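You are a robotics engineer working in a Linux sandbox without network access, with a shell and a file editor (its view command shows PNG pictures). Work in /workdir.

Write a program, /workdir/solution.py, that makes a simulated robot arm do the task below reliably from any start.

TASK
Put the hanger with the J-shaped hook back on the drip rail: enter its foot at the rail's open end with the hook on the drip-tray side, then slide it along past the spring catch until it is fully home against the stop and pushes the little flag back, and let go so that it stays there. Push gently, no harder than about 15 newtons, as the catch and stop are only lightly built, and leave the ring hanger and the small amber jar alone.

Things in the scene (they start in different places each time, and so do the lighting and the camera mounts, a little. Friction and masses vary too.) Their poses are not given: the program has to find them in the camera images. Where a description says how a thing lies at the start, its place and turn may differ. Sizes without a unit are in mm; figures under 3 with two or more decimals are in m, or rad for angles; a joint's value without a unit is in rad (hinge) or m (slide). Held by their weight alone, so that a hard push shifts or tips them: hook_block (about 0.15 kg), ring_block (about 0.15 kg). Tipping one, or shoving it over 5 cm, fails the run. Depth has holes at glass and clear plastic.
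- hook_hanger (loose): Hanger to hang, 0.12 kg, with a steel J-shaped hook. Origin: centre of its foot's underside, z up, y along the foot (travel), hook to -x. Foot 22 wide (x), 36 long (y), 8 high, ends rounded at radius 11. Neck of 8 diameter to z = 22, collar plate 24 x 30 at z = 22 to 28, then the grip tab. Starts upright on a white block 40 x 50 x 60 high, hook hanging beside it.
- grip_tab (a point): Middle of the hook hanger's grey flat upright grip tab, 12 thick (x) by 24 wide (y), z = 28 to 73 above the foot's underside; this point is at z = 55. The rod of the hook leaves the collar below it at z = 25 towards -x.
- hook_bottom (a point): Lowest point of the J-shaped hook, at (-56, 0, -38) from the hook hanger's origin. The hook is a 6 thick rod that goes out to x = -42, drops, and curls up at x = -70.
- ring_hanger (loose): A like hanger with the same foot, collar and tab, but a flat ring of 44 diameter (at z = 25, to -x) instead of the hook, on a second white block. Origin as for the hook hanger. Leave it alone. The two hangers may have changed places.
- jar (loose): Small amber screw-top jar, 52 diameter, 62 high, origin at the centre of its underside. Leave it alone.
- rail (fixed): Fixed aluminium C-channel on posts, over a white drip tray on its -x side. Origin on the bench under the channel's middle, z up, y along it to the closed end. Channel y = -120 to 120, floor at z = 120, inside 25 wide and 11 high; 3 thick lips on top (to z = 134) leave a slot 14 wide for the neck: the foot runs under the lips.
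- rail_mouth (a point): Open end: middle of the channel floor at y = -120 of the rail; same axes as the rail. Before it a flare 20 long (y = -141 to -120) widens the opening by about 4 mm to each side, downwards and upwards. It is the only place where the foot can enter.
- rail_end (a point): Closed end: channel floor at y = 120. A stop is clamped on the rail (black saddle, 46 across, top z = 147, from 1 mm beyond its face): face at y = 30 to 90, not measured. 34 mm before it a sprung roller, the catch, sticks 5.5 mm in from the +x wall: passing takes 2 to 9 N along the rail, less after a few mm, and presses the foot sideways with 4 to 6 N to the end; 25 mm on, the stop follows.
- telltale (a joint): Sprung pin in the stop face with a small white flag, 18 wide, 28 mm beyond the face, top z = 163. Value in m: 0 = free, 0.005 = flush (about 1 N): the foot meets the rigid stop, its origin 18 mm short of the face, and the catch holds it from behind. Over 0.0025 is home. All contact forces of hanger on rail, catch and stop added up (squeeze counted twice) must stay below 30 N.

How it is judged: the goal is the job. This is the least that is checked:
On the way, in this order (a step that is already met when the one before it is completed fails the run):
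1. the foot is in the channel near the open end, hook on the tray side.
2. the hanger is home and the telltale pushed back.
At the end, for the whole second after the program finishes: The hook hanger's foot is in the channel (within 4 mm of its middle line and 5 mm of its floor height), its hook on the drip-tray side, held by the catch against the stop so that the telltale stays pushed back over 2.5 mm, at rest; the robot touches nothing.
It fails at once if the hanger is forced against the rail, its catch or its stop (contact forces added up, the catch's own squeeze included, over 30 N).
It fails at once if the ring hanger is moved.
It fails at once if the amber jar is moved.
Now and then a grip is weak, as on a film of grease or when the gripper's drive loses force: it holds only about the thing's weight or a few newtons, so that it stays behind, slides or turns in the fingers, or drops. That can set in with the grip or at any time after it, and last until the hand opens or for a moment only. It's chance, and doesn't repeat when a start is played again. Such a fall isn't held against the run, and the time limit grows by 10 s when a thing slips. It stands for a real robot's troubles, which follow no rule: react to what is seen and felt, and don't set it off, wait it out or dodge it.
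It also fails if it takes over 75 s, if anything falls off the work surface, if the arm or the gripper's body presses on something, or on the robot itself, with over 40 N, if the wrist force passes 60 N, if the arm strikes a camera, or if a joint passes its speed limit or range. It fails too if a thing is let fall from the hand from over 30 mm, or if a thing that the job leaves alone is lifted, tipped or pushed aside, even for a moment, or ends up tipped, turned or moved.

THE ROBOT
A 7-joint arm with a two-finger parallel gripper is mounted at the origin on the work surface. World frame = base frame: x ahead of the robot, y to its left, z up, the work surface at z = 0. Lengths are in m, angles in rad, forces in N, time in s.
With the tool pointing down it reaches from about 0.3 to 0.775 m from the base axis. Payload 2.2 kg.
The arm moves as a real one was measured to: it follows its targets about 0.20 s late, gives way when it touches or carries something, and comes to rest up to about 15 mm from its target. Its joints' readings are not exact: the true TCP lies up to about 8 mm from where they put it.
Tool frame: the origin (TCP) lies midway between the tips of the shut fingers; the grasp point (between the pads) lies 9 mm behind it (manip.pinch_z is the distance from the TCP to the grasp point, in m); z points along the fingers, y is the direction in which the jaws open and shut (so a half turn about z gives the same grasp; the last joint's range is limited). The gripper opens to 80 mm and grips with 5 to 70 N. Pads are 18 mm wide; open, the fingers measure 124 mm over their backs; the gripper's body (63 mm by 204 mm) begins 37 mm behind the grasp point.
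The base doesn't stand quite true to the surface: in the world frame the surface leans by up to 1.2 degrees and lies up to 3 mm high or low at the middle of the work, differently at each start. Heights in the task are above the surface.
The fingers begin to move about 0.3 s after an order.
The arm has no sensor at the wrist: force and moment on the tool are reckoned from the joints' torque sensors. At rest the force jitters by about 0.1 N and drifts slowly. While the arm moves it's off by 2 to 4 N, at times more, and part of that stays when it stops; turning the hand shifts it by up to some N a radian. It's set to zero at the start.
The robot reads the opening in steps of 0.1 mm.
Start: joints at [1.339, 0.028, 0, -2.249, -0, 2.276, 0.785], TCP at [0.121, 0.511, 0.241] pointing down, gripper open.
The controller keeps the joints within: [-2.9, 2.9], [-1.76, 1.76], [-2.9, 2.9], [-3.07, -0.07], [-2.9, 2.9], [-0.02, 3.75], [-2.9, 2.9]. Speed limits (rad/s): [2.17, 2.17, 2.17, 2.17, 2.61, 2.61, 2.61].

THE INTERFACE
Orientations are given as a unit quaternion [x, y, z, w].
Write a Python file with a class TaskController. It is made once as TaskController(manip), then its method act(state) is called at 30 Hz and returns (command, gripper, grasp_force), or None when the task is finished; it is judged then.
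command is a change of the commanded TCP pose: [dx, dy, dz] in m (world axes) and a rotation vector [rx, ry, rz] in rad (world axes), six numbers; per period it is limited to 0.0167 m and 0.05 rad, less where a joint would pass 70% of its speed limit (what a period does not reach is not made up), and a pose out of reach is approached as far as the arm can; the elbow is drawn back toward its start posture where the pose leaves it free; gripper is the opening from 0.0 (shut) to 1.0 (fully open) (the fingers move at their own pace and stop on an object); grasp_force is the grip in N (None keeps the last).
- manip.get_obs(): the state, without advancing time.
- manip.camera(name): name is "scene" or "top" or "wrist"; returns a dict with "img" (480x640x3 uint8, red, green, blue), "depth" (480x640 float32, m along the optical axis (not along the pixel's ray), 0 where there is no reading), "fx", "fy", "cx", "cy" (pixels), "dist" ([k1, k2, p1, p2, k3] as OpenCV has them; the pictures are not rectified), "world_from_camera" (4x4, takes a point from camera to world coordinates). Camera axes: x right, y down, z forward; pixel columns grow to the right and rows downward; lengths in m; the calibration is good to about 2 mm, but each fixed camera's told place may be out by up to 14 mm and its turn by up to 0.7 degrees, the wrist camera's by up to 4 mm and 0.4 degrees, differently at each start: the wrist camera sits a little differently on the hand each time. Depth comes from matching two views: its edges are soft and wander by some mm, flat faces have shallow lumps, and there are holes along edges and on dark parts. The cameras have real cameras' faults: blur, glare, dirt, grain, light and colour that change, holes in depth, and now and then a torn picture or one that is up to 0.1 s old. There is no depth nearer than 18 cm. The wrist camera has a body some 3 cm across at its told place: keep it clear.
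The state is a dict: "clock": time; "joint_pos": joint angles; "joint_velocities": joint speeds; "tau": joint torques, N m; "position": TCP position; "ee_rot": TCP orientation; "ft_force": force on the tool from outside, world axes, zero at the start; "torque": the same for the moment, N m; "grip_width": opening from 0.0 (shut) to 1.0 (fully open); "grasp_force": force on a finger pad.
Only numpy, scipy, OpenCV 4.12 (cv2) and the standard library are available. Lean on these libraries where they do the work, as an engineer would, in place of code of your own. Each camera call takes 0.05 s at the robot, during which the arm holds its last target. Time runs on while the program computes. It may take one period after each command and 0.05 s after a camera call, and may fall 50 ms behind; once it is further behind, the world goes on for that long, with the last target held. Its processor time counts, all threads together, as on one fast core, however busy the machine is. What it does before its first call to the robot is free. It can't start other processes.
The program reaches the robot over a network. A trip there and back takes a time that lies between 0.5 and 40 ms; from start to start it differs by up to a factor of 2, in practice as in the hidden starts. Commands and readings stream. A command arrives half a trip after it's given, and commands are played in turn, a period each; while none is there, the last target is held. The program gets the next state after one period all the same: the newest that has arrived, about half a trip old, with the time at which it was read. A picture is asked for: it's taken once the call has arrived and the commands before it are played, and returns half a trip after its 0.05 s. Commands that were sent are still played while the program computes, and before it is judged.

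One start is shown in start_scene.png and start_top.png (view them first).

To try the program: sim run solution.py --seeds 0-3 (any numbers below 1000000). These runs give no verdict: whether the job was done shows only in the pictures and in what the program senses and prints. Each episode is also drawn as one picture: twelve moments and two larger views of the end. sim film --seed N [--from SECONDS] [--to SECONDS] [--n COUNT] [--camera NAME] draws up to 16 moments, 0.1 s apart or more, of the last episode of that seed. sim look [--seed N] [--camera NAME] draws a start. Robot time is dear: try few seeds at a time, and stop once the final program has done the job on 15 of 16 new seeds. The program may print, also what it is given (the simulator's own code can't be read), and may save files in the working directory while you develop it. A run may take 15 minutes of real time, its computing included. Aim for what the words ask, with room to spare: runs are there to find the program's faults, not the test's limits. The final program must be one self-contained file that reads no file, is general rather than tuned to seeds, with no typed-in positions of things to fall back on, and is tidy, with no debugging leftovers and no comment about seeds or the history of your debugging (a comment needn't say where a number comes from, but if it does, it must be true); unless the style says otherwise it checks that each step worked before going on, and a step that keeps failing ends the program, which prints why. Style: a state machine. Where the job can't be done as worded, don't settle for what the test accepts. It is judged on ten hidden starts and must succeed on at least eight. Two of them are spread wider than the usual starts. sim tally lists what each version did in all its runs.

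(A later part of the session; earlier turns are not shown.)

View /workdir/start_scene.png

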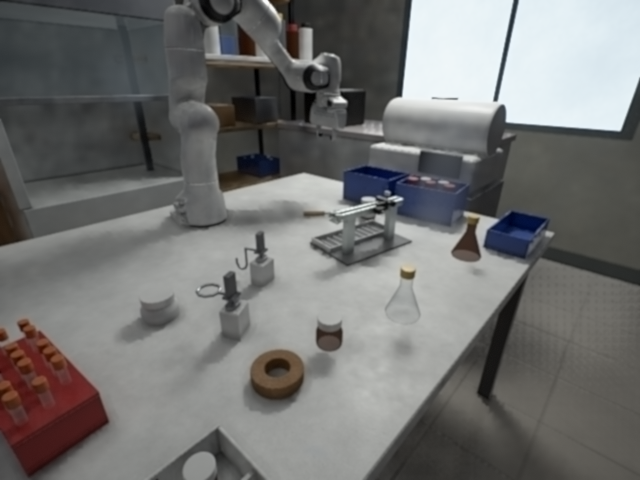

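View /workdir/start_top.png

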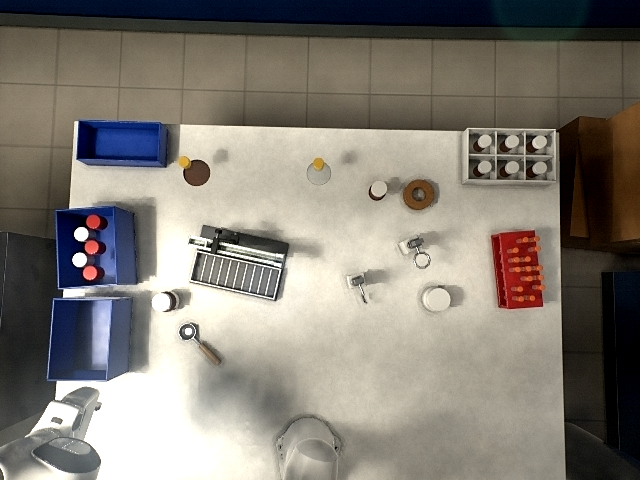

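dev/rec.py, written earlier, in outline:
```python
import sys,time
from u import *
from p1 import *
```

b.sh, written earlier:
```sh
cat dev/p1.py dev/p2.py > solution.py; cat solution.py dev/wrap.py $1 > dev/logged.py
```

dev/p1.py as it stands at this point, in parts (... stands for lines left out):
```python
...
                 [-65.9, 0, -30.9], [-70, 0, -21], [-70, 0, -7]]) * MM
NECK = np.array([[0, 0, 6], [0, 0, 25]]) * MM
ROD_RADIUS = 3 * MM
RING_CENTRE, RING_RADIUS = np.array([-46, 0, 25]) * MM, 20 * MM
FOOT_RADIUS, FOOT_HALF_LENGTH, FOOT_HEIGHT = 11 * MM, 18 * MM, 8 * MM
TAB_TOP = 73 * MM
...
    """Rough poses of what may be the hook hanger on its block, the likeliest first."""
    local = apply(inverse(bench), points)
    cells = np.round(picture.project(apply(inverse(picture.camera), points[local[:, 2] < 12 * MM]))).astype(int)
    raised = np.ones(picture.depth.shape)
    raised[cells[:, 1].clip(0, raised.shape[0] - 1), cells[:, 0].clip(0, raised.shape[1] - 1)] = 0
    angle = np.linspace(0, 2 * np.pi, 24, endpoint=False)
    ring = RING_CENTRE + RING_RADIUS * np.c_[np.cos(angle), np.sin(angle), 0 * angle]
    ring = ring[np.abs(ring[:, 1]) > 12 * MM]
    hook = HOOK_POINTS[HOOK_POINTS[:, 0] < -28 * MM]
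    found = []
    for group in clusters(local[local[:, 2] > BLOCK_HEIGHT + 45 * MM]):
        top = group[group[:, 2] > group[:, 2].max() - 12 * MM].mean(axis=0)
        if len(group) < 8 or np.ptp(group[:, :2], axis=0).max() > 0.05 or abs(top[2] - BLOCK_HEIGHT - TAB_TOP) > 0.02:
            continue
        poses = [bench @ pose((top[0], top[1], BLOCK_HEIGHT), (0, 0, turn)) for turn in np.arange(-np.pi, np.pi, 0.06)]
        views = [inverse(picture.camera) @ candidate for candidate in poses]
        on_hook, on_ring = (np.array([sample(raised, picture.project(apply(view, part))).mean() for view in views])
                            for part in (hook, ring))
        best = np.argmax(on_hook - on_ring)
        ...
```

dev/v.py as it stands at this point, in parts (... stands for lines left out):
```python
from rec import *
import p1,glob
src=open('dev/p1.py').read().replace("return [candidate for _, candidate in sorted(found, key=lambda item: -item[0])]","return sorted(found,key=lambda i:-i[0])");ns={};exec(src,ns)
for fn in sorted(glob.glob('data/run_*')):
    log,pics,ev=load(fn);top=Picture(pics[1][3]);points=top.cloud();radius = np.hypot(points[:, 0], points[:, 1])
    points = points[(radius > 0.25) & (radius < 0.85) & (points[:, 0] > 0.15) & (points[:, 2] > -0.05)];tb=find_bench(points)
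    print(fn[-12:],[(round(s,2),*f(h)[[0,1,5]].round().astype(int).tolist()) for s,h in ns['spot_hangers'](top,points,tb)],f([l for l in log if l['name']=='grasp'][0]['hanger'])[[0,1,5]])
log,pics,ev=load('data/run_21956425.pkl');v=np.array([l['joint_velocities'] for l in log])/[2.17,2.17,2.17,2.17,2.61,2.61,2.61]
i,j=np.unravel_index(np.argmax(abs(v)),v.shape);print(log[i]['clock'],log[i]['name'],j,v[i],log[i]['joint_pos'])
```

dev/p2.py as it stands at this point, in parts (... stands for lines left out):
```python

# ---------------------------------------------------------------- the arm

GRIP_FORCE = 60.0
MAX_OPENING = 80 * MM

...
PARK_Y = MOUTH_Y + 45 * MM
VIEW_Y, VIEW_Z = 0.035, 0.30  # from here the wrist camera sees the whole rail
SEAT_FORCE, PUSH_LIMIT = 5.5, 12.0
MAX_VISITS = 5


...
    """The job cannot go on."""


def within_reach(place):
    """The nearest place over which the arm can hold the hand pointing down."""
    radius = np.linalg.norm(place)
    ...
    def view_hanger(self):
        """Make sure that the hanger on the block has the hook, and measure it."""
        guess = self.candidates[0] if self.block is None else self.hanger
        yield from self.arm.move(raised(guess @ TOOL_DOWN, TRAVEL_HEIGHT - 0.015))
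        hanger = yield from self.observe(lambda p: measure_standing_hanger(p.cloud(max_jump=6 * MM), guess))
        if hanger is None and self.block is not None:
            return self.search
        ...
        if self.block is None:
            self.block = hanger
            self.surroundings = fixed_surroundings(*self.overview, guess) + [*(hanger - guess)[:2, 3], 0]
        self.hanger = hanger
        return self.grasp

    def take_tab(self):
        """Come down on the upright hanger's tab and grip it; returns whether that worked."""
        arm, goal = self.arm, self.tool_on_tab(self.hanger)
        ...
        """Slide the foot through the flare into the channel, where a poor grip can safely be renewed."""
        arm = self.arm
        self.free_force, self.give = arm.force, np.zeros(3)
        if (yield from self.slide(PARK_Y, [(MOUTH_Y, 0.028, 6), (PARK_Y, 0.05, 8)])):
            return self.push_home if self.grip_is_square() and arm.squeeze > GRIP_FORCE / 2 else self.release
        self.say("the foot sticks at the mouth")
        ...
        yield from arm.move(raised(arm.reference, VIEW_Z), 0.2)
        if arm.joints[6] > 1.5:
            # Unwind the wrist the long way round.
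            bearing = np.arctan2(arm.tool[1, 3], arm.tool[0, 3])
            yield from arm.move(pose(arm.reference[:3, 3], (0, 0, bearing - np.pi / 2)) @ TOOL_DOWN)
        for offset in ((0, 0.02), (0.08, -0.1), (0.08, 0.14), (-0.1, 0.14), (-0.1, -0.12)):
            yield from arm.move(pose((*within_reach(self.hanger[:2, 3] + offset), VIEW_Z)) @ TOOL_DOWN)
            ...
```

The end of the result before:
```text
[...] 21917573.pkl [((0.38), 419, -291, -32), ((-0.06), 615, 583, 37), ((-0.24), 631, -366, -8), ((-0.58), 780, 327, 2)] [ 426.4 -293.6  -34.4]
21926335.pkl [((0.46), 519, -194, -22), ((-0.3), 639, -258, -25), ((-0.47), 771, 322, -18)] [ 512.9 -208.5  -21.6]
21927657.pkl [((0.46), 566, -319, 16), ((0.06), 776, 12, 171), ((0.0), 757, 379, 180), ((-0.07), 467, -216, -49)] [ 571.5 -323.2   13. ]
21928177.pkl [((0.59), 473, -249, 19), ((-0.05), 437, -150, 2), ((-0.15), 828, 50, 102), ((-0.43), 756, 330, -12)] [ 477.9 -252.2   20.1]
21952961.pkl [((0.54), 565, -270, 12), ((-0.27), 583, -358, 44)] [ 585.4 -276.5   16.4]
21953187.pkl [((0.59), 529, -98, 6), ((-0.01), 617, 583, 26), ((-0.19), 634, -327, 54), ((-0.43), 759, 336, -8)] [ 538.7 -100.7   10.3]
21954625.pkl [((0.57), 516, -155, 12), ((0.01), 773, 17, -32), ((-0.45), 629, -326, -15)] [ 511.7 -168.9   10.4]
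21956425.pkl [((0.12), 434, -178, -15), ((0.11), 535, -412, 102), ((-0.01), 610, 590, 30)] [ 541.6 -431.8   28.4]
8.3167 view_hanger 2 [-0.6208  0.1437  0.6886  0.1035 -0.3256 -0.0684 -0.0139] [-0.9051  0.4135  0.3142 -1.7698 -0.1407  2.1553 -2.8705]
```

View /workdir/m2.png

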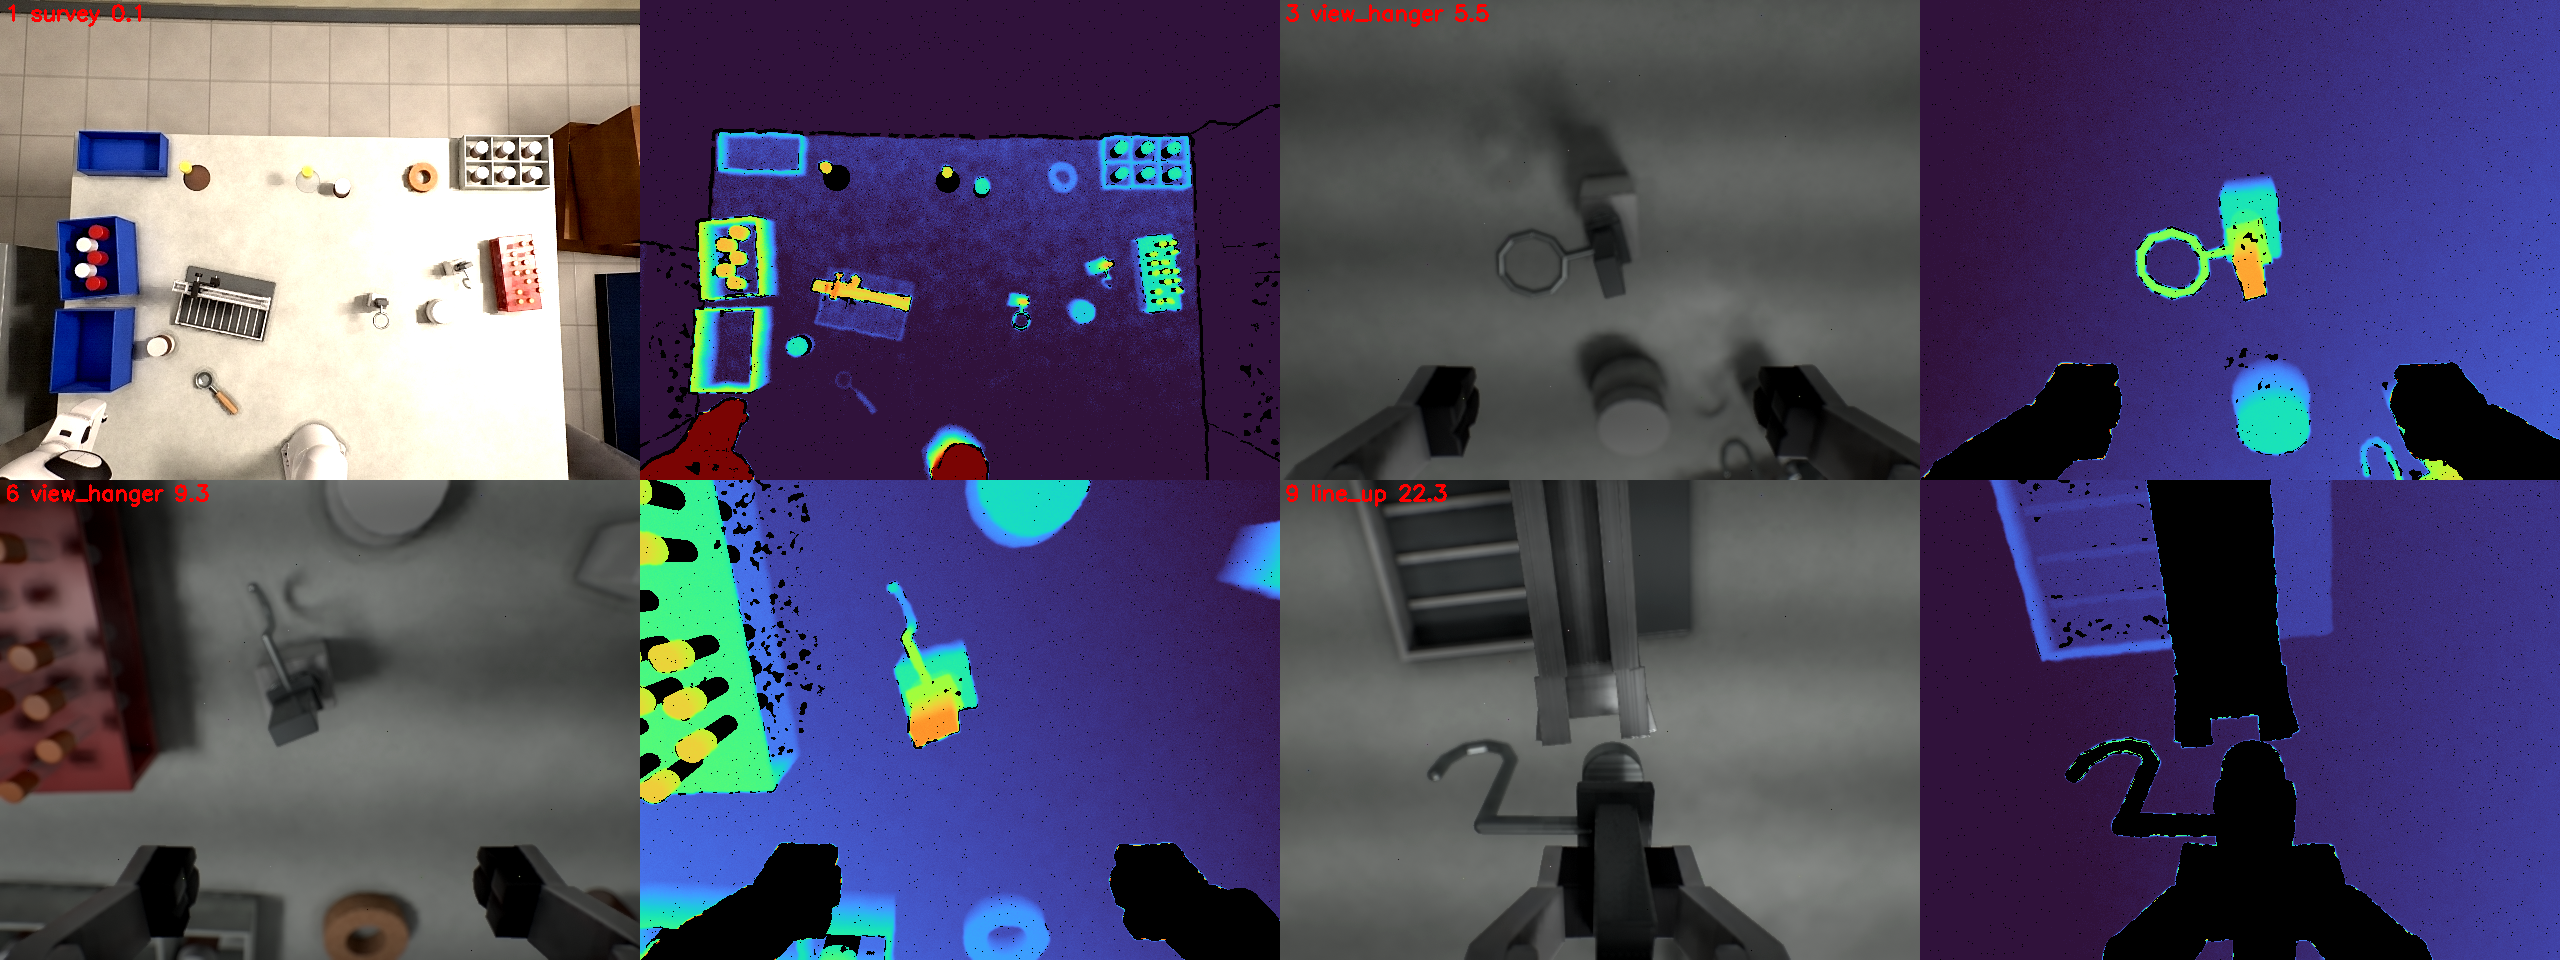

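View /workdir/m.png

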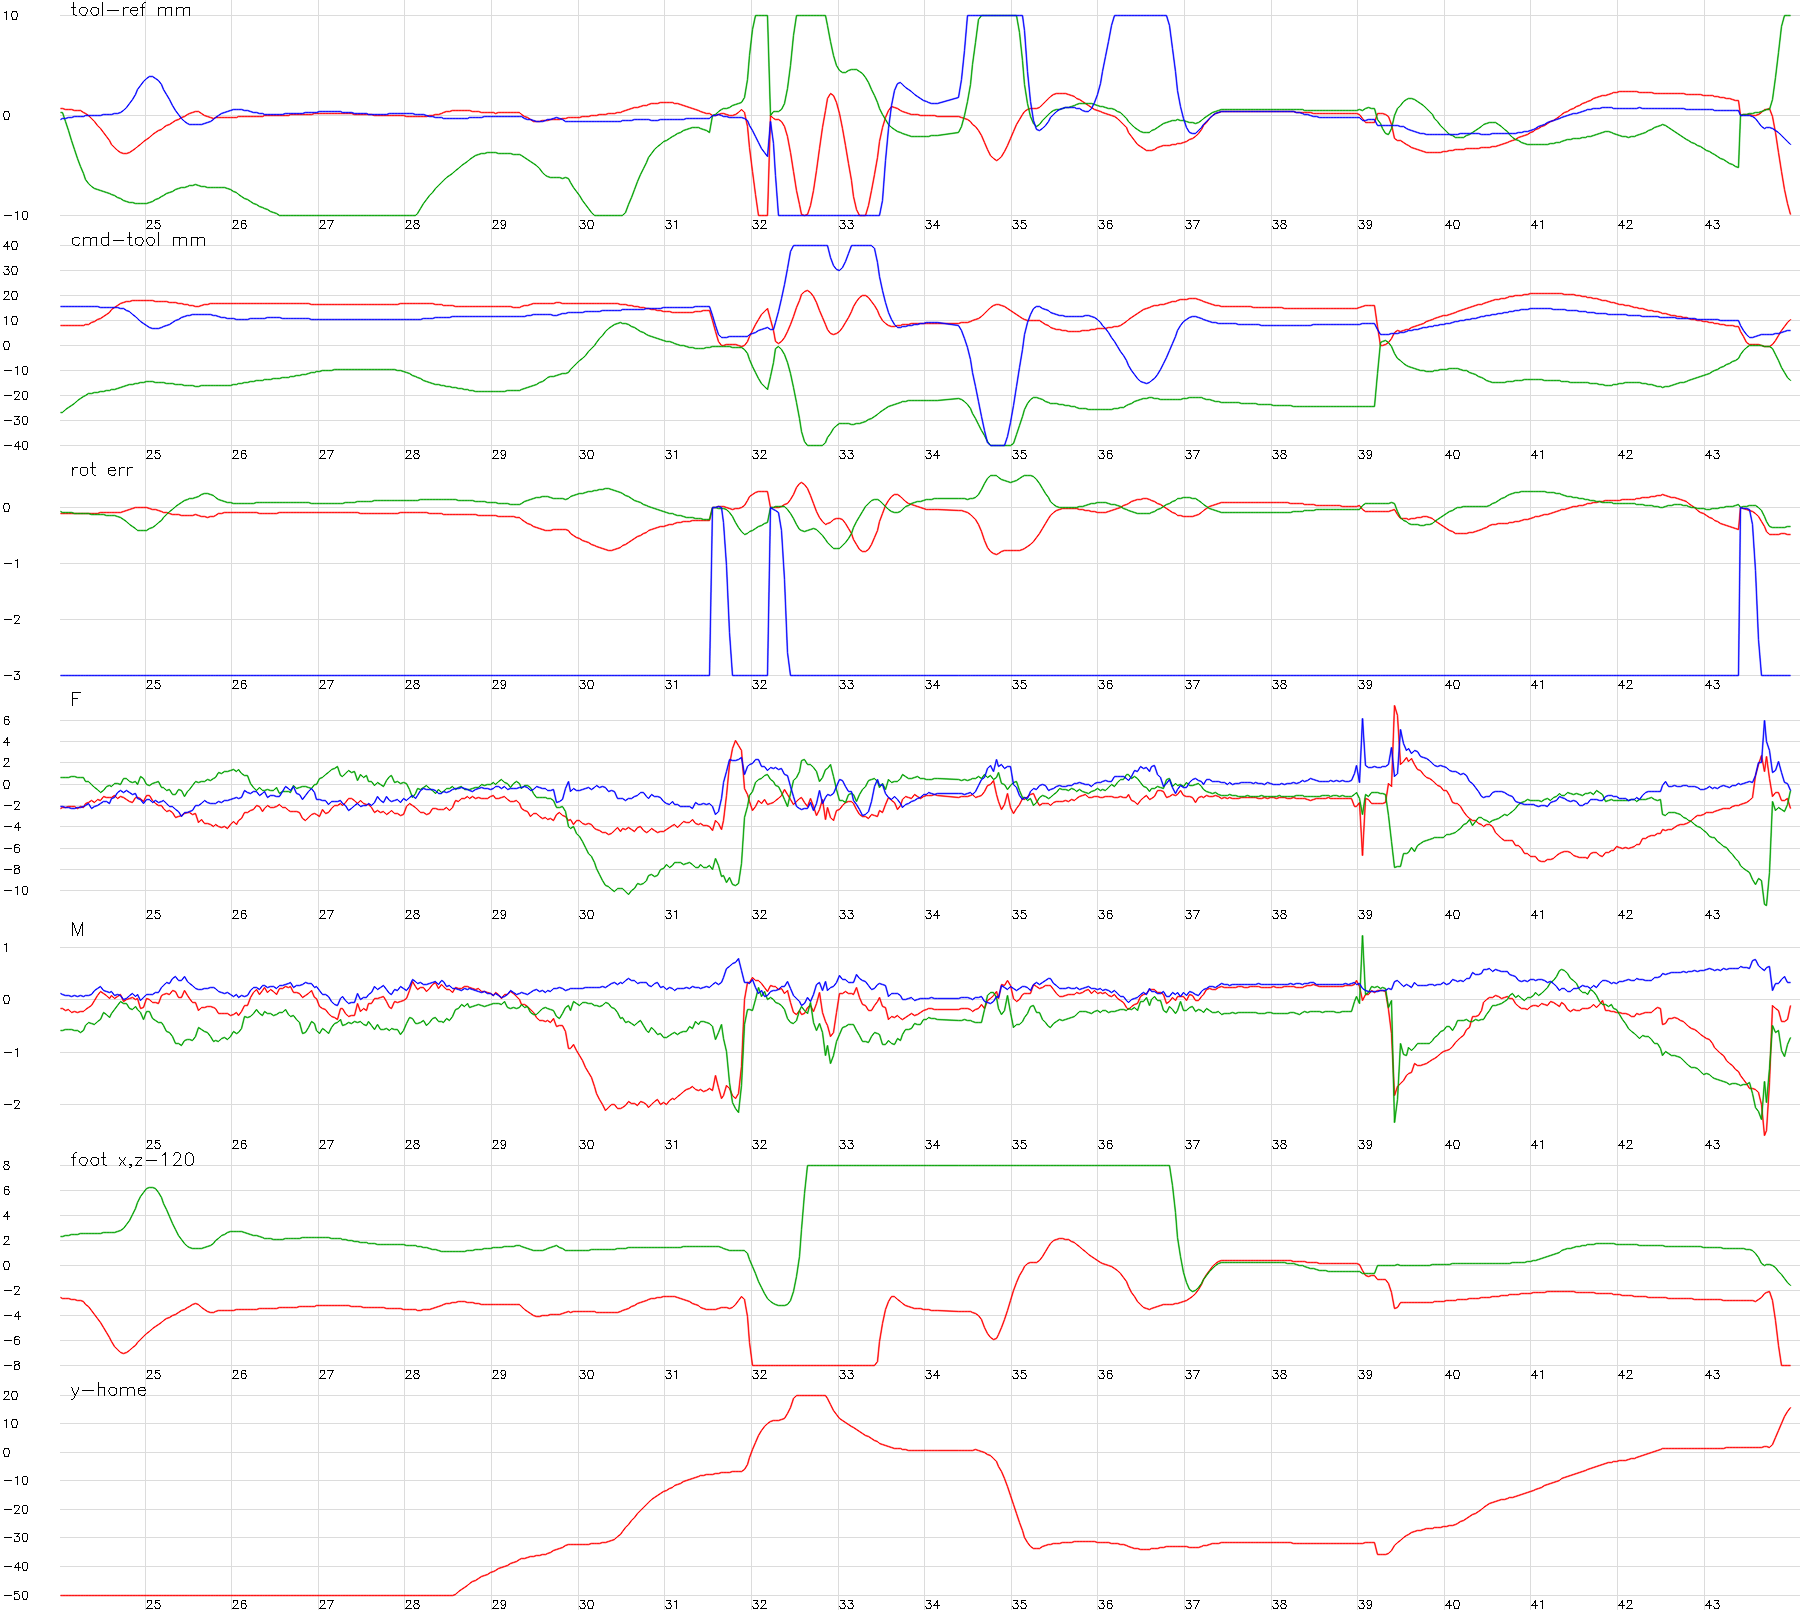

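```bash
cd /workdir; python3 - <<'E'
s=open('dev/p1.py').read()
def rep(a,b,new):
    global s
    i=s.index(a);j=s.index(b,i) if b else len(s);s=s[:i]+new+s[j:]
s=s.replace("np.array([-46, 0, 25]) * MM, 20 * MM","np.array([-50, 0, 25]) * MM, 22 * MM")
rep("        poses = [bench @ pose((top[0]","    return [candidate for",'''        poses = np.array([bench @ pose((top[0], top[1], BLOCK_HEIGHT), (0, 0, turn)) for turn in np.arange(-np.pi, np.pi, 0.08)])
        views = inverse(picture.camera) @ poses
        hook_cover, ring_cover = (cover(views, part) for part in (hook, ring))
        shift, turn = np.unravel_index(np.argmax(hook_cover - ring_cover), hook_cover.shape)
        found.append((hook_cover[shift, turn] - ring_cover.max(), poses[turn] @ pose(shifts[shift])))
''')
s=s.replace("""    found = []
    for group in clusters(local[local[:, 2] > BLOCK""",'''    shifts = np.array([(x, y, 0) for x in (-4, 0, 4) for y in (-4, 0, 4)]) * MM

    def cover(views, part):
        """Share of the part's points that fall on something raised, for each shift and view."""
        moved = (part + shifts[:, None])[:, None] @ views[:, :3, :3].transpose(0, 2, 1) + views[:, None, :3, 3]
        return sample(raised, picture.project(moved)).mean(axis=-1)

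    found = []
    for group in clusters(local[local[:, 2] > BLOCK''')
s=s.replace("    raised = np.ones(","    off_bench = np.ones(").replace("    raised[cells[:, 1].clip(0, raised.shape[0] - 1), cells[:, 0].clip(0, raised.shape[1] - 1)] = 0","    off_bench[cells[:, 1].clip(0, off_bench.shape[0] - 1), cells[:, 0].clip(0, off_bench.shape[1] - 1)] = 0").replace("sample(raised,","sample(off_bench,")
open('dev/p1.py','w').write(s)
s=open('dev/p2.py').read()
s=s.replace("GRIP_FORCE = 60.0","GRIP_FORCE = 70.0")
s=s.replace("""< 0.002:
                break
""","""< 0.002:
                break
        # More than friction explains: the robot has cut commands short, so count from here.
        offset = difference(self.commanded, self.tool)
        if np.linalg.norm(offset[:3]) > 18 * MM or np.linalg.norm(offset[3:]) > 0.055:
            self.commanded = self.tool
            self.restart()
""")
s=s.replace("""        yield from self.arm.move(raised(guess @ TOOL_DOWN, TRAVEL_HEIGHT - 0.015))
""","""        turn = np.clip(heading(guess), -0.7, 0.7)
        yield from self.arm.move(pose((*within_reach(guess[:2, 3]), TRAVEL_HEIGHT - 0.015), (0, 0, turn)) @ TOOL_DOWN)
""")
s=s.replace("""        self.hanger = hanger
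        return self.grasp
""","""        self.hanger = hanger
        wrist_turn = heading(pose(rotvec=(0, 0, -bearing(hanger))) @ hanger)
        return self.grasp if wrist_turn < MAX_WRIST_TURN else self.search
""")
s=s.replace("""            bearing = np.arctan2(arm.tool[1, 3], arm.tool[0, 3])
""","").replace("(0, 0, bearing - np.pi / 2)","(0, 0, bearing(arm.tool) - np.pi / 2)")
s=s.replace("def within_reach",'''def bearing(matrix):
    """Direction in which a pose lies from the robot's base."""
    return np.arctan2(matrix[1, 3], matrix[0, 3])


def within_reach''')
s=s.replace("MAX_VISITS = 5","MAX_WRIST_TURN = 1.9          # of the hanger from the outward direction; beyond it the last joint runs out\nMAX_VISITS = 5")
s=s.replace("[(MOUTH_Y, 0.028, 6), (PARK_Y, 0.05, 8)]","[(ENTRY_Y, 0.014, 6), (MOUTH_Y, 0.03, 6), (PARK_Y, 0.05, 8)]")
open('dev/p2.py','w').write(s)
E
sh dev/b.sh; python3 dev/v.py | sed 's/np.float64//g'; python3 - <<'E'
import sys;sys.path.insert(0,'dev')
from rec import *
log,pics,ev=load('data/run_21956425.pkl');p=Picture(pics[3][3]);pts=p.cloud(.006);l=apply(inverse(find_bench(pts)),pts);l=l[np.hypot(l[:,0]-.434,l[:,1]+.178)<.09]
t=np.median(l[l[:,2]>.129],0);r=l[(abs(l[:,2]-.086)<.004)&(np.linalg.norm(l[:,:2]-t[:2],axis=1)>.027)];c,R=cv2.minEnclosingCircle(np.float32(r[:,:2]*1e3));print(np.linalg.norm(c-t[:2]*1e3),R)
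E
```

```bash
cd /workdir; cat dev/p2.py
```

```text
21841286.pkl [((0.53), 549, -174, -1), ((-0.02), 608, -298, -1), ((-0.46), 761, 382, 22)] [ 546.8 -177.3    3.3]
21846463.pkl [((0.5), 630, -255, 12), ((-0.1), 428, -167, 26), ((-0.42), 815, 61, -61), ((-0.45), 747, 394, 3)] [ 642.3 -278.2   13.8]
21877569.pkl [((0.35), 565, -259, 12), ((-0.09), 770, 344, 109), ((-0.24), 604, -331, 45), ((-0.44), 798, 49, 81)] [ 570.5 -253.6   17.4]
21877983.pkl [((0.49), 655, -213, 8), ((-0.06), 515, -197, -1), ((-0.42), 820, 26, 68)] [ 649.3 -228.7    3.6]
21878352.pkl [((0.53), 414, -272, -38), ((-0.01), 612, 583, 31), ((-0.25), 650, -317, 3), ((-0.46), 799, -8, -61)] [ 424.9 -277.   -33.1]
21878485.pkl [((0.5), 555, -159, 40), ((-0.02), 607, 582, 26), ((-0.34), 604, -325, 118)] [ 572.8 -168.6   38.8]
21886331.pkl [((0.52), 475, -253, 17), ((-0.0), 443, -150, -38), ((-0.04), 828, 50, 104), ((-0.4), 758, 325, -24)] [ 478.  -251.9   20.5]
21886857.pkl [((0.5), 517, -197, -24), ((-0.06), 644, -255, -15), ((-0.43), 770, 318, -15)] [ 513.1 -208.4  -21.4]
21887170.pkl [((0.4), 420, -297, -38), ((-0.06), 617, 579, 31), ((-0.06), 775, 329, -65), ((-0.22), 634, -370, -10)] [ 426.  -293.6  -34.4]
21887200.pkl [((0.35), 566, -319, 12), ((-0.0), 473, -216, -47), ((-0.1), 782, 12, -42), ((-0.6), 760, 384, 22)] [ 571.5 -323.3   12.7]
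21917573.pkl [((0.4), 420, -297, -38), ((-0.06), 617, 579, 31), ((-0.06), 775, 329, -65), ((-0.22), 634, -370, -10)] [ 426.4 -293.6  -34.4]
21926335.pkl [((0.5), 517, -197, -24), ((-0.06), 644, -255, -15), ((-0.43), 770, 318, -15)] [ 512.9 -208.5  -21.6]
21927657.pkl [((0.35), 566, -319, 12), ((-0.0), 473, -216, -47), ((-0.1), 782, 12, -42), ((-0.6), 760, 384, 22)] [ 571.5 -323.2   13. ]
21928177.pkl [((0.52), 475, -253, 17), ((-0.0), 443, -150, -38), ((-0.04), 828, 50, 104), ((-0.4), 758, 325, -24)] [ 477.9 -252.2   20.1]
21952961.pkl [((0.5), 565, -274, 8), ((-0.3), 581, -354, 113)] [ 585.4 -276.5   16.4]
21953187.pkl [((0.59), 533, -102, 3), ((-0.01), 614, 581, 26), ((-0.17), 631, -325, 58), ((-0.37), 761, 331, -24)] [ 538.7 -100.7   10.3]
21954625.pkl [((0.52), 516, -155, 12), ((-0.05), 774, 20, 72), ((-0.3), 633, -327, -10)] [ 511.7 -168.9   10.4]
21956425.pkl [((0.23), 534, -408, 104), ((0.0), 608, 585, 26), ((-0.02), 432, -182, -20)] [ 541.6 -431.8   28.4]
8.3167 view_hanger 2 [-0.6208  0.1437  0.6886  0.1035 -0.3256 -0.0684 -0.0139] [-0.9051  0.4135  0.3142 -1.7698 -0.1407  2.1553 -2.8705]
51.24027683682149 24.242570877075195
```

```text


# ---------------------------------------------------------------- the arm

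GRIP_FORCE = 70.0
MAX_OPENING = 80 * MM


class Dropped(Exception):
    """The fingers shut on nothing while they should hold the hanger."""


class Arm:
    """Follows a reference pose; the motions are generators that yield one command per period.

    The arm is soft and has friction. A model of its response runs beside it, and what the
    arm falls short of the model is added to the command as a trim.
    """

    DELAY_PERIODS, STIFFNESS, DAMPING = 4, 85.0, 13.5
    TRIM_RATE = 0.6
    TRIM_LIMIT = np.array([0.035] * 3 + [0.08] * 3)
    LEVER = 0.23  # from the foot up to the point about which the moment is reported

    def __init__(self, state):
        self.forces = deque(maxlen=3)
        self.poses = deque(maxlen=6)
        self.sense(state)
        self.commanded = self.tool
        self.opening, self.holding = MAX_OPENING, False
        self.restart()

    def sense(self, state):
        self.clock, self.joints = state["clock"], np.array(state["joint_pos"])
        self.tool = pose(state["position"], Rotation.from_quat(state["ee_rot"]).as_rotvec())
        self.width = state["grip_width"] * MAX_OPENING
        self.squeeze = state["grasp_force"]
        self.poses.append(self.tool)
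        # The moment gives a second reading of the level force, with other errors.
        force, moment = state["ft_force"], state["torque"]
        self.forces.append(np.add(force, (-moment[1] / self.LEVER, moment[0] / self.LEVER, force[2])) / 2)
        self.force = np.mean(self.forces, axis=0)

    def restart(self):
        """Take the present pose as the reference, and stop pressing on anything."""
        self.reference = self.tool
        self.trim = np.clip(difference(self.commanded, self.tool), [0, 0, 0] + [-0.015] * 3, [0, 0, 3 * MM] + [0.015] * 3)
        self.target = self.model = displaced(self.tool, self.trim)
        self.model_speed = np.zeros(6)
        self.sent = deque([self.target] * self.DELAY_PERIODS, maxlen=self.DELAY_PERIODS)

    def send(self):
        if self.holding and self.width < 8 * MM:
            raise Dropped
        change = difference(self.target, self.commanded)
        change /= max(1, np.linalg.norm(change[:3]) / 0.016, np.linalg.norm(change[3:]) / 0.045)
        self.commanded = displaced(self.commanded, change)
        self.sent.append(self.commanded)
        self.model_speed += DT * (self.STIFFNESS * difference(self.sent[0], self.model) - self.DAMPING * self.model_speed)
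        self.model = displaced(self.model, DT * self.model_speed)
        return change, self.opening / MAX_OPENING, GRIP_FORCE

    def follow(self, reference):
        self.trim += self.TRIM_RATE * (difference(self.model, self.tool) - self.trim)
        self.trim = np.clip(self.trim, -self.TRIM_LIMIT, self.TRIM_LIMIT)
        self.reference, self.target = reference, displaced(reference, self.trim)
        return self.send()

    def speed(self):
        return np.linalg.norm(difference(self.poses[-1], self.poses[0])[:3]) / (DT * (self.poses.maxlen - 1))

    def move(self, goal, speed=0.3, force_limit=np.inf):
        """Straight move; returns False if it was cut short by meeting something."""
        start, resting_force = self.reference, self.force
        change = difference(goal, start)
        distance, turn = np.linalg.norm(change[:3]), np.linalg.norm(change[3:])
        swing = self.LEVER * np.linalg.norm(goal[:3, 2] - start[:3, 2])
        periods = int(max((distance + 1.5 * swing) / speed, turn / 0.8, 2.2 * np.sqrt(distance), 0.2) / DT)
        for share in np.arange(1, periods + 1) / periods:
            if np.linalg.norm(self.force - resting_force) > force_limit:
                self.restart()
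                return False
            yield self.follow(displaced(start, change * share ** 2 * (3 - 2 * share)))
        return True

    def settle(self, tolerance=1 * MM, timeout=1.5):
        """Close in on the reference; returns the distance that is left."""
        for _ in range(int(timeout / DT)):
            errors = np.array([difference(self.reference, past) for past in self.poses])
            if np.linalg.norm(errors[-3:, :3], axis=1).max() < tolerance and np.linalg.norm(errors[-1, 3:]) < 12 * tolerance:
                break
            yield self.follow(self.reference)
        return np.linalg.norm(difference(self.reference, self.tool)[:3])

    def touch_down(self, farthest):
        """Sink slowly until something bears the load, or by the farthest distance."""
        start, free = self.reference, self.force[2]
        for sunk in np.arange(0, farthest, 0.015 * DT):
            if self.force[2] - free > 3.5:
                break
            yield self.follow(pose((0, 0, -sunk)) @ start)
        self.restart()

    def hold(self, seconds=DT):
        for _ in range(round(seconds / DT)):
            yield self.send()

    def come_to_rest(self):
        yield from self.settle(5 * MM, 0.4)
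        for _ in range(round(1 / DT)):
            yield from self.hold()
            if self.speed() < 3 * MM and np.linalg.norm(difference(self.poses[-1], self.poses[0])[3:]) < 0.002:
                break
        # More than friction explains: the robot has cut commands short, so count from here.
        offset = difference(self.commanded, self.tool)
        if np.linalg.norm(offset[:3]) > 18 * MM or np.linalg.norm(offset[3:]) > 0.055:
            self.commanded = self.tool
            self.restart()

    def open(self, opening):
        self.opening, self.holding = opening, False
        for _ in range(int(1.5 / DT)):
            if self.width > opening - 3 * MM:
                break
            yield from self.hold()

    def close(self):
        """Shut the fingers; returns the width at which they stop."""
        self.opening = 0.0
        yield from self.hold(0.55)
        for _ in range(10):
            before = self.width
            yield from self.hold(0.11)
            if before - self.width < 0.2 * MM:
                break
        return self.width


# ---------------------------------------------------------------- the task

GRASP_HEIGHT = 48 * MM        # grasp point above the foot's underside
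GRASP_OPENING = 40 * MM
TRAVEL_HEIGHT = 0.25          # of the TCP: the hook clears everything, the wrist camera has depth
RIDE_Z = FLOOR_Z + 1.5 * MM   # foot midway between the channel's floor and its lips
ENTRY_Y = FLARE_Y - FOOT_HALF_LENGTH - 8 * MM
PARK_Y = MOUTH_Y + 45 * MM
VIEW_Y, VIEW_Z = 0.035, 0.30  # from here the wrist camera sees the whole rail
SEAT_FORCE, PUSH_LIMIT = 5.5, 12.0
MAX_WRIST_TURN = 1.9          # of the hanger from the outward direction; beyond it the last joint runs out
MAX_VISITS = 5


class Failure(Exception):
    """The job cannot go on."""


def bearing(matrix):
    """Direction in which a pose lies from the robot's base."""
    return np.arctan2(matrix[1, 3], matrix[0, 3])


def within_reach(place):
    """The nearest place over which the arm can hold the hand pointing down."""
    radius = np.linalg.norm(place)
    return place * np.clip(radius, 0.33, 0.72) / radius


class TaskController:
    """State machine: each state is a generator of commands that returns the next state."""

    def __init__(self, manip):
        self.manip = manip
        self.pinch = np.array([0, 0, -abs(manip.pinch_z)])
        self.arm = None
        self.told_mount = self.mount = None
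        self.rail = self.face_y = self.free_flag_y = None
        self.overview = self.surroundings = self.obstacles = self.rest_joints = None
        self.candidates = []
        self.hanger = self.block = self.grip = self.plan = None
        self.free_force = self.give = None
        self.visits = Counter()
        self.commands = self.run()

    def act(self, state):
        if self.arm is None:
            self.arm = Arm(state)
        self.arm.sense(state)
        return next(self.commands, None)

    def run(self):
        state = self.survey
        try:
            while state is not None:
                self.visits[state] += 1
                if self.visits[state] > MAX_VISITS:
                    raise Failure(f"the step '{state.__name__}' keeps failing")
                self.say(state.__name__)
                try:
                    state = yield from state()
                except Dropped:
                    self.say("the hanger has left the fingers")
                    self.arm.restart()
                    self.hanger = self.arm.tool @ self.grip
                    self.arm.holding = False
                    state = self.release if self.in_channel() else self.search
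        except Failure as failure:
            self.say(f"giving up: {failure}")

    def say(self, text):
        print(f"{self.arm.clock:5.1f} s  {text}")

    def look(self):
        """Wrist picture, with the camera's pose corrected."""
        picture = Picture(self.manip.camera("wrist"))
        picture.tool = picture.camera @ inverse(self.told_mount)
        picture.camera = picture.tool @ self.mount
        return picture

    def observe(self, measure, tries=3):
        """Stand still and apply measure to wrist pictures until one gives a result."""
        yield from self.arm.come_to_rest()
        for _ in range(tries):
            result = measure(self.look())
            yield from self.arm.hold()
            if result is not None:
                return result
        return None

    def overhead(self):
        """Overhead picture, its points within the arm's reach, and the work surface's frame."""
        picture = Picture(self.manip.camera("top"))
        points = picture.cloud()
        radius = np.hypot(points[:, 0], points[:, 1])
        points = points[(radius > 0.25) & (radius < 0.85) & (points[:, 0] > 0.15) & (points[:, 2] > -0.05)]
        return picture, points, find_bench(points)

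    def tool_on_tab(self, hanger):
        return hanger @ pose((0, 0, GRASP_HEIGHT)) @ TOOL_DOWN @ pose(-self.pinch)

    def tool_in_rail(self, y, give=(0, 0, 0)):
        """Tool pose that puts the held hanger's foot at y on the channel's middle line."""
        return self.rail @ pose(np.add((0, y, RIDE_Z), give)) @ inverse(self.grip)

    def foot_in_rail(self):
        return (inverse(self.rail) @ self.arm.tool @ self.grip)[:3, 3]

    def in_channel(self):
        """Whether the hanger, as last known, has its foot in the channel or the flare."""
        x, y, z = apply(inverse(self.rail), self.hanger[:3, 3])
        return abs(x) < 15 * MM and FLARE_Y - 10 * MM < y < END_Y and abs(z - FLOOR_Z) < 10 * MM

    def grip_is_square(self):
        """Whether the hanger sits in the fingers as it should for the push past the catch."""
        error = difference(self.grip, inverse(self.tool_on_tab(np.eye(4))))
        return abs(error[0]) < 8 * MM and abs(error[2]) < 5 * MM and abs(error[4]) < 0.07

    def check_grip(self, picture):
        """Update where the hanger sits in the fingers; returns how far it has slipped, or None."""
        grip = measure_grip(picture, self.mount, self.grip, self.pinch)
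        if grip is None:
            return None
        slip = np.linalg.norm(apply(grip, EDGE_POINTS) - apply(self.grip, EDGE_POINTS), axis=1).max()
        self.grip = grip
        return slip

    # States

    def survey(self):
        """Calibrate the wrist camera on the fingers, and find the rail and the hangers from above."""
        yield from self.arm.hold(0.1)
        wrist = Picture(self.manip.camera("wrist"))
        self.told_mount = inverse(self.arm.tool) @ wrist.camera
        self.mount = calibrate_mount(wrist, self.told_mount)
        self.rest_joints = self.arm.joints
        self.overview = picture, points, bench = self.overhead()
        self.rail = spot_rail(points, bench)
        self.candidates = spot_hangers(picture, points, bench)
        return self.survey if self.rail is None or not self.candidates else self.view_rail

    def view_rail(self):
        """Measure the rail and its stop with the wrist camera."""
        def measure(picture):
            if self.mount is None:
                self.mount = calibrate_mount(picture, self.told_mount)
                return None
            points = picture.cloud()
            rail = measure_rail(points, self.rail)
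            if rail is None:
                return None
            face_y, flag_y = measure_stop(points, rail)
            return None if flag_y is None else (rail, face_y or flag_y - FLAG_OFFSET, flag_y)

        yield from self.arm.move(self.rail @ pose((0, VIEW_Y, VIEW_Z)) @ TOOL_DOWN)
        seen = yield from self.observe(measure)
        if seen is None:
            return self.view_rail
        self.rail, self.face_y, self.free_flag_y = seen
        return self.view_hanger

    def view_hanger(self):
        """Make sure that the hanger on the block has the hook, and measure it."""
        guess = self.candidates[0] if self.block is None else self.hanger
        turn = np.clip(heading(guess), -0.7, 0.7)
        yield from self.arm.move(pose((*within_reach(guess[:2, 3]), TRAVEL_HEIGHT - 0.015), (0, 0, turn)) @ TOOL_DOWN)
        hanger = yield from self.observe(lambda p: measure_standing_hanger(p.cloud(max_jump=6 * MM), guess))
        if hanger is None and self.block is not None:
            return self.search
        if hanger is None:
            self.candidates.append(self.candidates.pop(0))
            return self.view_hanger
        if self.block is None:
            self.block = hanger
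            self.surroundings = fixed_surroundings(*self.overview, guess) + [*(hanger - guess)[:2, 3], 0]
        self.hanger = hanger
        wrist_turn = heading(pose(rotvec=(0, 0, -bearing(hanger))) @ hanger)
        return self.grasp if wrist_turn < MAX_WRIST_TURN else self.search

    def take_tab(self):
        """Come down on the upright hanger's tab and grip it; returns whether that worked."""
        arm, goal = self.arm, self.tool_on_tab(self.hanger)
        arm.opening = GRASP_OPENING
        yield from arm.move(goal @ pose((0, 0, -45 * MM)), 0.15)
        yield from arm.settle(3 * MM, 0.8)
        if (yield from arm.move(goal, 0.045, force_limit=10)) and (yield from arm.settle()) < 3 * MM:
            self.free_force = arm.force
            width = yield from arm.close()
            arm.holding = abs(width - 2 * TAB[1][0]) < 2 * MM
            self.grip = inverse(goal) @ self.hanger
            self.grip[[0, 2], 3] = (inverse(arm.tool) @ self.hanger)[[0, 2], 3]
        return arm.holding

    def let_go(self):
        """Open the fingers and rise straight up."""
        yield from self.arm.open(max(GRASP_OPENING, self.arm.opening))
        self.arm.restart()
        yield from self.arm.move(raised(self.arm.reference, max(self.arm.tool[2, 3] + 0.05, TRAVEL_HEIGHT - 0.015)), 0.15)

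    def grasp(self):
        if (yield from self.take_tab()):
            return self.lift
        yield from self.let_go()
        return self.view_hanger

    def lift(self):
        """Lift a little and see that the hanger comes along; if not, set it down again."""
        arm = self.arm
        yield from arm.move(pose((0, 0, 15 * MM)) @ arm.reference, 0.05)
        slip = yield from self.observe(self.check_grip)
        if slip is not None and slip < 7 * MM and arm.squeeze > GRIP_FORCE / 2:
            return self.carry
        self.say("the grip is weak")
        hanging = (arm.tool @ self.grip)[2, 3] - self.hanger[2, 3]
        if hanging > 1.5 * MM:
            yield from arm.touch_down(hanging + 3 * MM)
        yield from self.let_go()
        return self.view_hanger

    def carry(self):
        """Bring the hanger above the rail's open end, and measure both in one picture."""
        def measure(picture):
            rail = measure_rail(picture.cloud(), self.rail, keep_heading=True)
            return None if self.check_grip(picture) is None else rail

        arm = self.arm
        yield from arm.move(raised(arm.reference, max(arm.reference[2, 3], TRAVEL_HEIGHT - 0.01)), 0.2)
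        yield from arm.move(raised(self.tool_in_rail(ENTRY_Y), self.rail[2, 3] + TRAVEL_HEIGHT), 0.25)
        rail = yield from self.observe(measure)
        if rail is None:
            return self.carry
        self.rail = rail
        return self.line_up

    def line_up(self):
        """Lower the foot in front of the flare, and check the grip once more."""
        arm = self.arm
        if not (yield from arm.move(self.tool_in_rail(ENTRY_Y), 0.1, force_limit=10)):
            return self.carry
        if (yield from self.observe(self.check_grip)) is None:
            return self.carry
        yield from arm.move(self.tool_in_rail(ENTRY_Y), 0.05)
        return self.enter if (yield from arm.settle()) < 3 * MM else self.line_up

    def slide(self, goal_y, stages):
        """Move the foot along the channel, yielding sideways and in height.

        stages has rows of (y, speed, force allowed) between which both are interpolated.
        Returns True at goal_y, and False if the foot stands still against the force allowed.
        """
        arm = self.arm
        places, speeds, forces = np.transpose(stages)
        y = (inverse(self.rail) @ arm.reference @ self.grip)[1, 3]
        while (foot_y := self.foot_in_rail()[1]) < goal_y:
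            force = (arm.force - self.free_force) @ self.rail[:3, :3]
            excess = -force[1] - np.interp(foot_y, places, forces)
            if excess > (0 if arm.speed() < 3 * MM else 2) or y - foot_y > 30 * MM:
                return False
            across = (force - np.clip(force, -1.5, 1.5)) * [1, 0, 1]
            self.give = np.clip(self.give + 2 * MM * DT * across, -9 * MM, 9 * MM)
            y += np.interp(y, places, speeds) * DT
            yield arm.follow(self.tool_in_rail(y, self.give))
        return True

    def enter(self):
        """Slide the foot through the flare into the channel, where a poor grip can safely be renewed."""
        arm = self.arm
        self.free_force, self.give = arm.force, np.zeros(3)
        if (yield from self.slide(PARK_Y, [(ENTRY_Y, 0.014, 6), (MOUTH_Y, 0.03, 6), (PARK_Y, 0.05, 8)])):
            return self.push_home if self.grip_is_square() and arm.squeeze > GRIP_FORCE / 2 else self.release
        self.say("the foot sticks at the mouth")
        arm.restart()
        if not (yield from arm.move(self.tool_in_rail(ENTRY_Y, self.give), 0.04, force_limit=PUSH_LIMIT + 3)):
            raise Failure("the foot is jammed in the mouth")
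        yield from arm.settle(3 * MM)
        return self.carry

    def push_home(self):
        """Slide up to the catch, press past it, and stop when the rigid stop is felt."""
        home_y = self.face_y - FOOT_HALF_LENGTH
        seat_force = min(SEAT_FORCE + self.visits[self.push_home] - 1, 8)
        stages = [(home_y - 65 * MM, 0.05, 8), (home_y - 40 * MM, 0.014, PUSH_LIMIT),
                  (home_y - 14 * MM, 0.014, PUSH_LIMIT), (home_y - 5 * MM, 0.009, seat_force), (home_y, 0.006, seat_force)]
        if (yield from self.slide(home_y + 8 * MM, stages)):
            self.say("the stop was not felt")
        elif self.foot_in_rail()[1] < home_y - 8 * MM:
            self.say("the hanger sticks short of the stop")
        return self.release

    def release(self):
        self.hanger = self.arm.tool @ self.grip
        self.arm.restart()
        yield from self.let_go()
        return self.inspect

    def inspect(self):
        """See where in the channel the hanger is, and whether the flag is pushed back."""
        def measure(picture):
            points = picture.cloud()
            rail = measure_rail(points, self.rail, keep_heading=True)
            hanger = None if rail is None else measure_hanger_in_rail(points, rail)
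            if hanger is None:
                return None
            place = apply(inverse(rail) @ hanger, (0, 0, GRASP_HEIGHT)) - [0, 0, GRASP_HEIGHT]
            if place[1] < self.face_y - FOOT_HALF_LENGTH - 8 * MM:
                return rail, place, False
            face_y, flag_y = measure_stop(points, rail, beyond=place[1] + 8 * MM)
            if flag_y is None:
                return None
            face_y = face_y or self.face_y
            gap = face_y - FOOT_HALF_LENGTH - place[1]
            pushed = (flag_y - face_y) - (self.free_flag_y - self.face_y)
            self.say(f"foot {gap / MM:.1f} mm short of the stop, flag pushed back {pushed / MM:.1f} mm")
            return rail, place, gap < 3.5 * MM and pushed > 2.5 * MM

        y = (inverse(self.rail) @ self.hanger)[1, 3]
        yield from self.arm.move(self.rail @ pose((0, min(y + 0.03, VIEW_Y), VIEW_Z)) @ TOOL_DOWN, 0.2)
        seen = yield from self.observe(measure)
        if seen is None:
            return self.search
        self.rail, place, home = seen
        if home:
            self.say("the hanger is home")
            return None
        self.hanger = self.rail @ pose(place)
        return self.regrip

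    def regrip(self):
        """Take hold of the hanger where it stands in the channel."""
        if not (yield from self.take_tab()):
            yield from self.let_go()
            return self.inspect
        self.arm.restart()
        self.give = (self.foot_in_rail() - [0, 0, RIDE_Z - 1 * MM]) * [1, 0, 1]
        return self.push_home

    def sight_fallen(self, picture, guess=None):
        """Find the fallen hanger and map what stands around it; returns its pose, or None."""
        points = picture.cloud(max_jump=8 * MM)
        bench = find_bench(points)
        if np.linalg.norm((picture.tool - self.block)[:2, 3]) < 0.1 and (block := measure_block(points, self.block)) is not None:
            self.block = block
        known = apply(bench, self.surroundings)
        hanger = measure_fallen_hanger(points, HeightMap(bench, known), guess)
        if hanger is not None:
            points = points[apply(inverse(bench), points)[:, 2] > 5 * MM]
            others = points[hanger_distance(apply(inverse(hanger), points)) > 8 * MM]
            self.hanger, self.obstacles = hanger, HeightMap(bench, np.vstack([known, others]))
        return hanger

    def search(self):
        """Look for the hanger around the place where it was lost."""
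        arm = self.arm
        arm.opening = MAX_OPENING
        yield from arm.move(raised(arm.reference, VIEW_Z), 0.2)
        if arm.joints[6] > 1.5:
            # Unwind the wrist the long way round.
            yield from arm.move(pose(arm.reference[:3, 3], (0, 0, bearing(arm.tool) - np.pi / 2)) @ TOOL_DOWN)
        for offset in ((0, 0.02), (0.08, -0.1), (0.08, 0.14), (-0.1, 0.14), (-0.1, -0.12)):
            yield from arm.move(pose((*within_reach(self.hanger[:2, 3] + offset), VIEW_Z)) @ TOOL_DOWN)
            if (yield from self.observe(self.sight_fallen, tries=1)) is not None:
                return self.inspect if self.in_channel() else self.plan_pick
        raise Failure("the hanger is nowhere to be seen")

    def plan_pick(self):
        """Measure the fallen hanger from right above it, and work out how to pick it up."""
        arm = self.arm
        tab = apply(self.hanger, TAB[0])
        yield from arm.move(pose((*within_reach(tab[:2]), max(0.23, tab[2] + 0.15))) @ TOOL_DOWN)
        yield from self.observe(lambda picture: self.sight_fallen(picture, self.hanger), tries=2)
        approach = self.rail @ pose((0, ENTRY_Y, TRAVEL_HEIGHT)) @ TOOL_DOWN
        self.plan = Planner(self.obstacles, self.pinch, self.rest_joints, self.block, approach).plan(arm.joints, self.hanger)
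        if self.plan is None:
            raise Failure("the hand has no clear way to the hanger where it lies")
        return self.pick_up

    def pick_up(self):
        """Pinch the fallen hanger's tab and lift it clear."""
        arm, plan = self.arm, self.plan
        above, before, tool = plan.way_in
        arm.opening = plan.opening
        yield from arm.move(above)
        yield from arm.move(before, 0.18)
        yield from arm.settle(3 * MM, 0.8)
        yield from arm.move(tool, 0.04, force_limit=8)
        yield from arm.settle(1.5 * MM, 1.0)
        width = yield from arm.close()
        if not -2.5 * MM < width - (plan.opening - FINGER_ROOM) < 8 * MM:
            yield from arm.open(plan.opening)
            yield from arm.move(before, 0.1)
            return self.search
        arm.holding, self.grip = True, plan.grip
        for goal, speed in zip(plan.way_out, (0.06, 0.1, 0.22)):
            yield from arm.move(goal, speed)
        return self.carry if plan.way_down is None else self.set_down

    def set_down(self):
        """Stand the hanger on its block, or lay it in the open, for a better grip."""
        arm, plan = self.arm, self.plan
        above, just_above = plan.way_down
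        yield from arm.move(above)
        yield from arm.move(just_above, 0.14)
        yield from arm.settle(2 * MM, 1.0)
        yield from arm.touch_down(20 * MM)
        self.hanger = arm.tool @ self.grip
        yield from arm.open(plan.opening)
        for goal, speed in zip(plan.way_back, (0.08, 0.25)):
            yield from arm.move(goal, speed)
        return self.view_hanger if self.hanger[2, 2] > 0.95 else self.search
```

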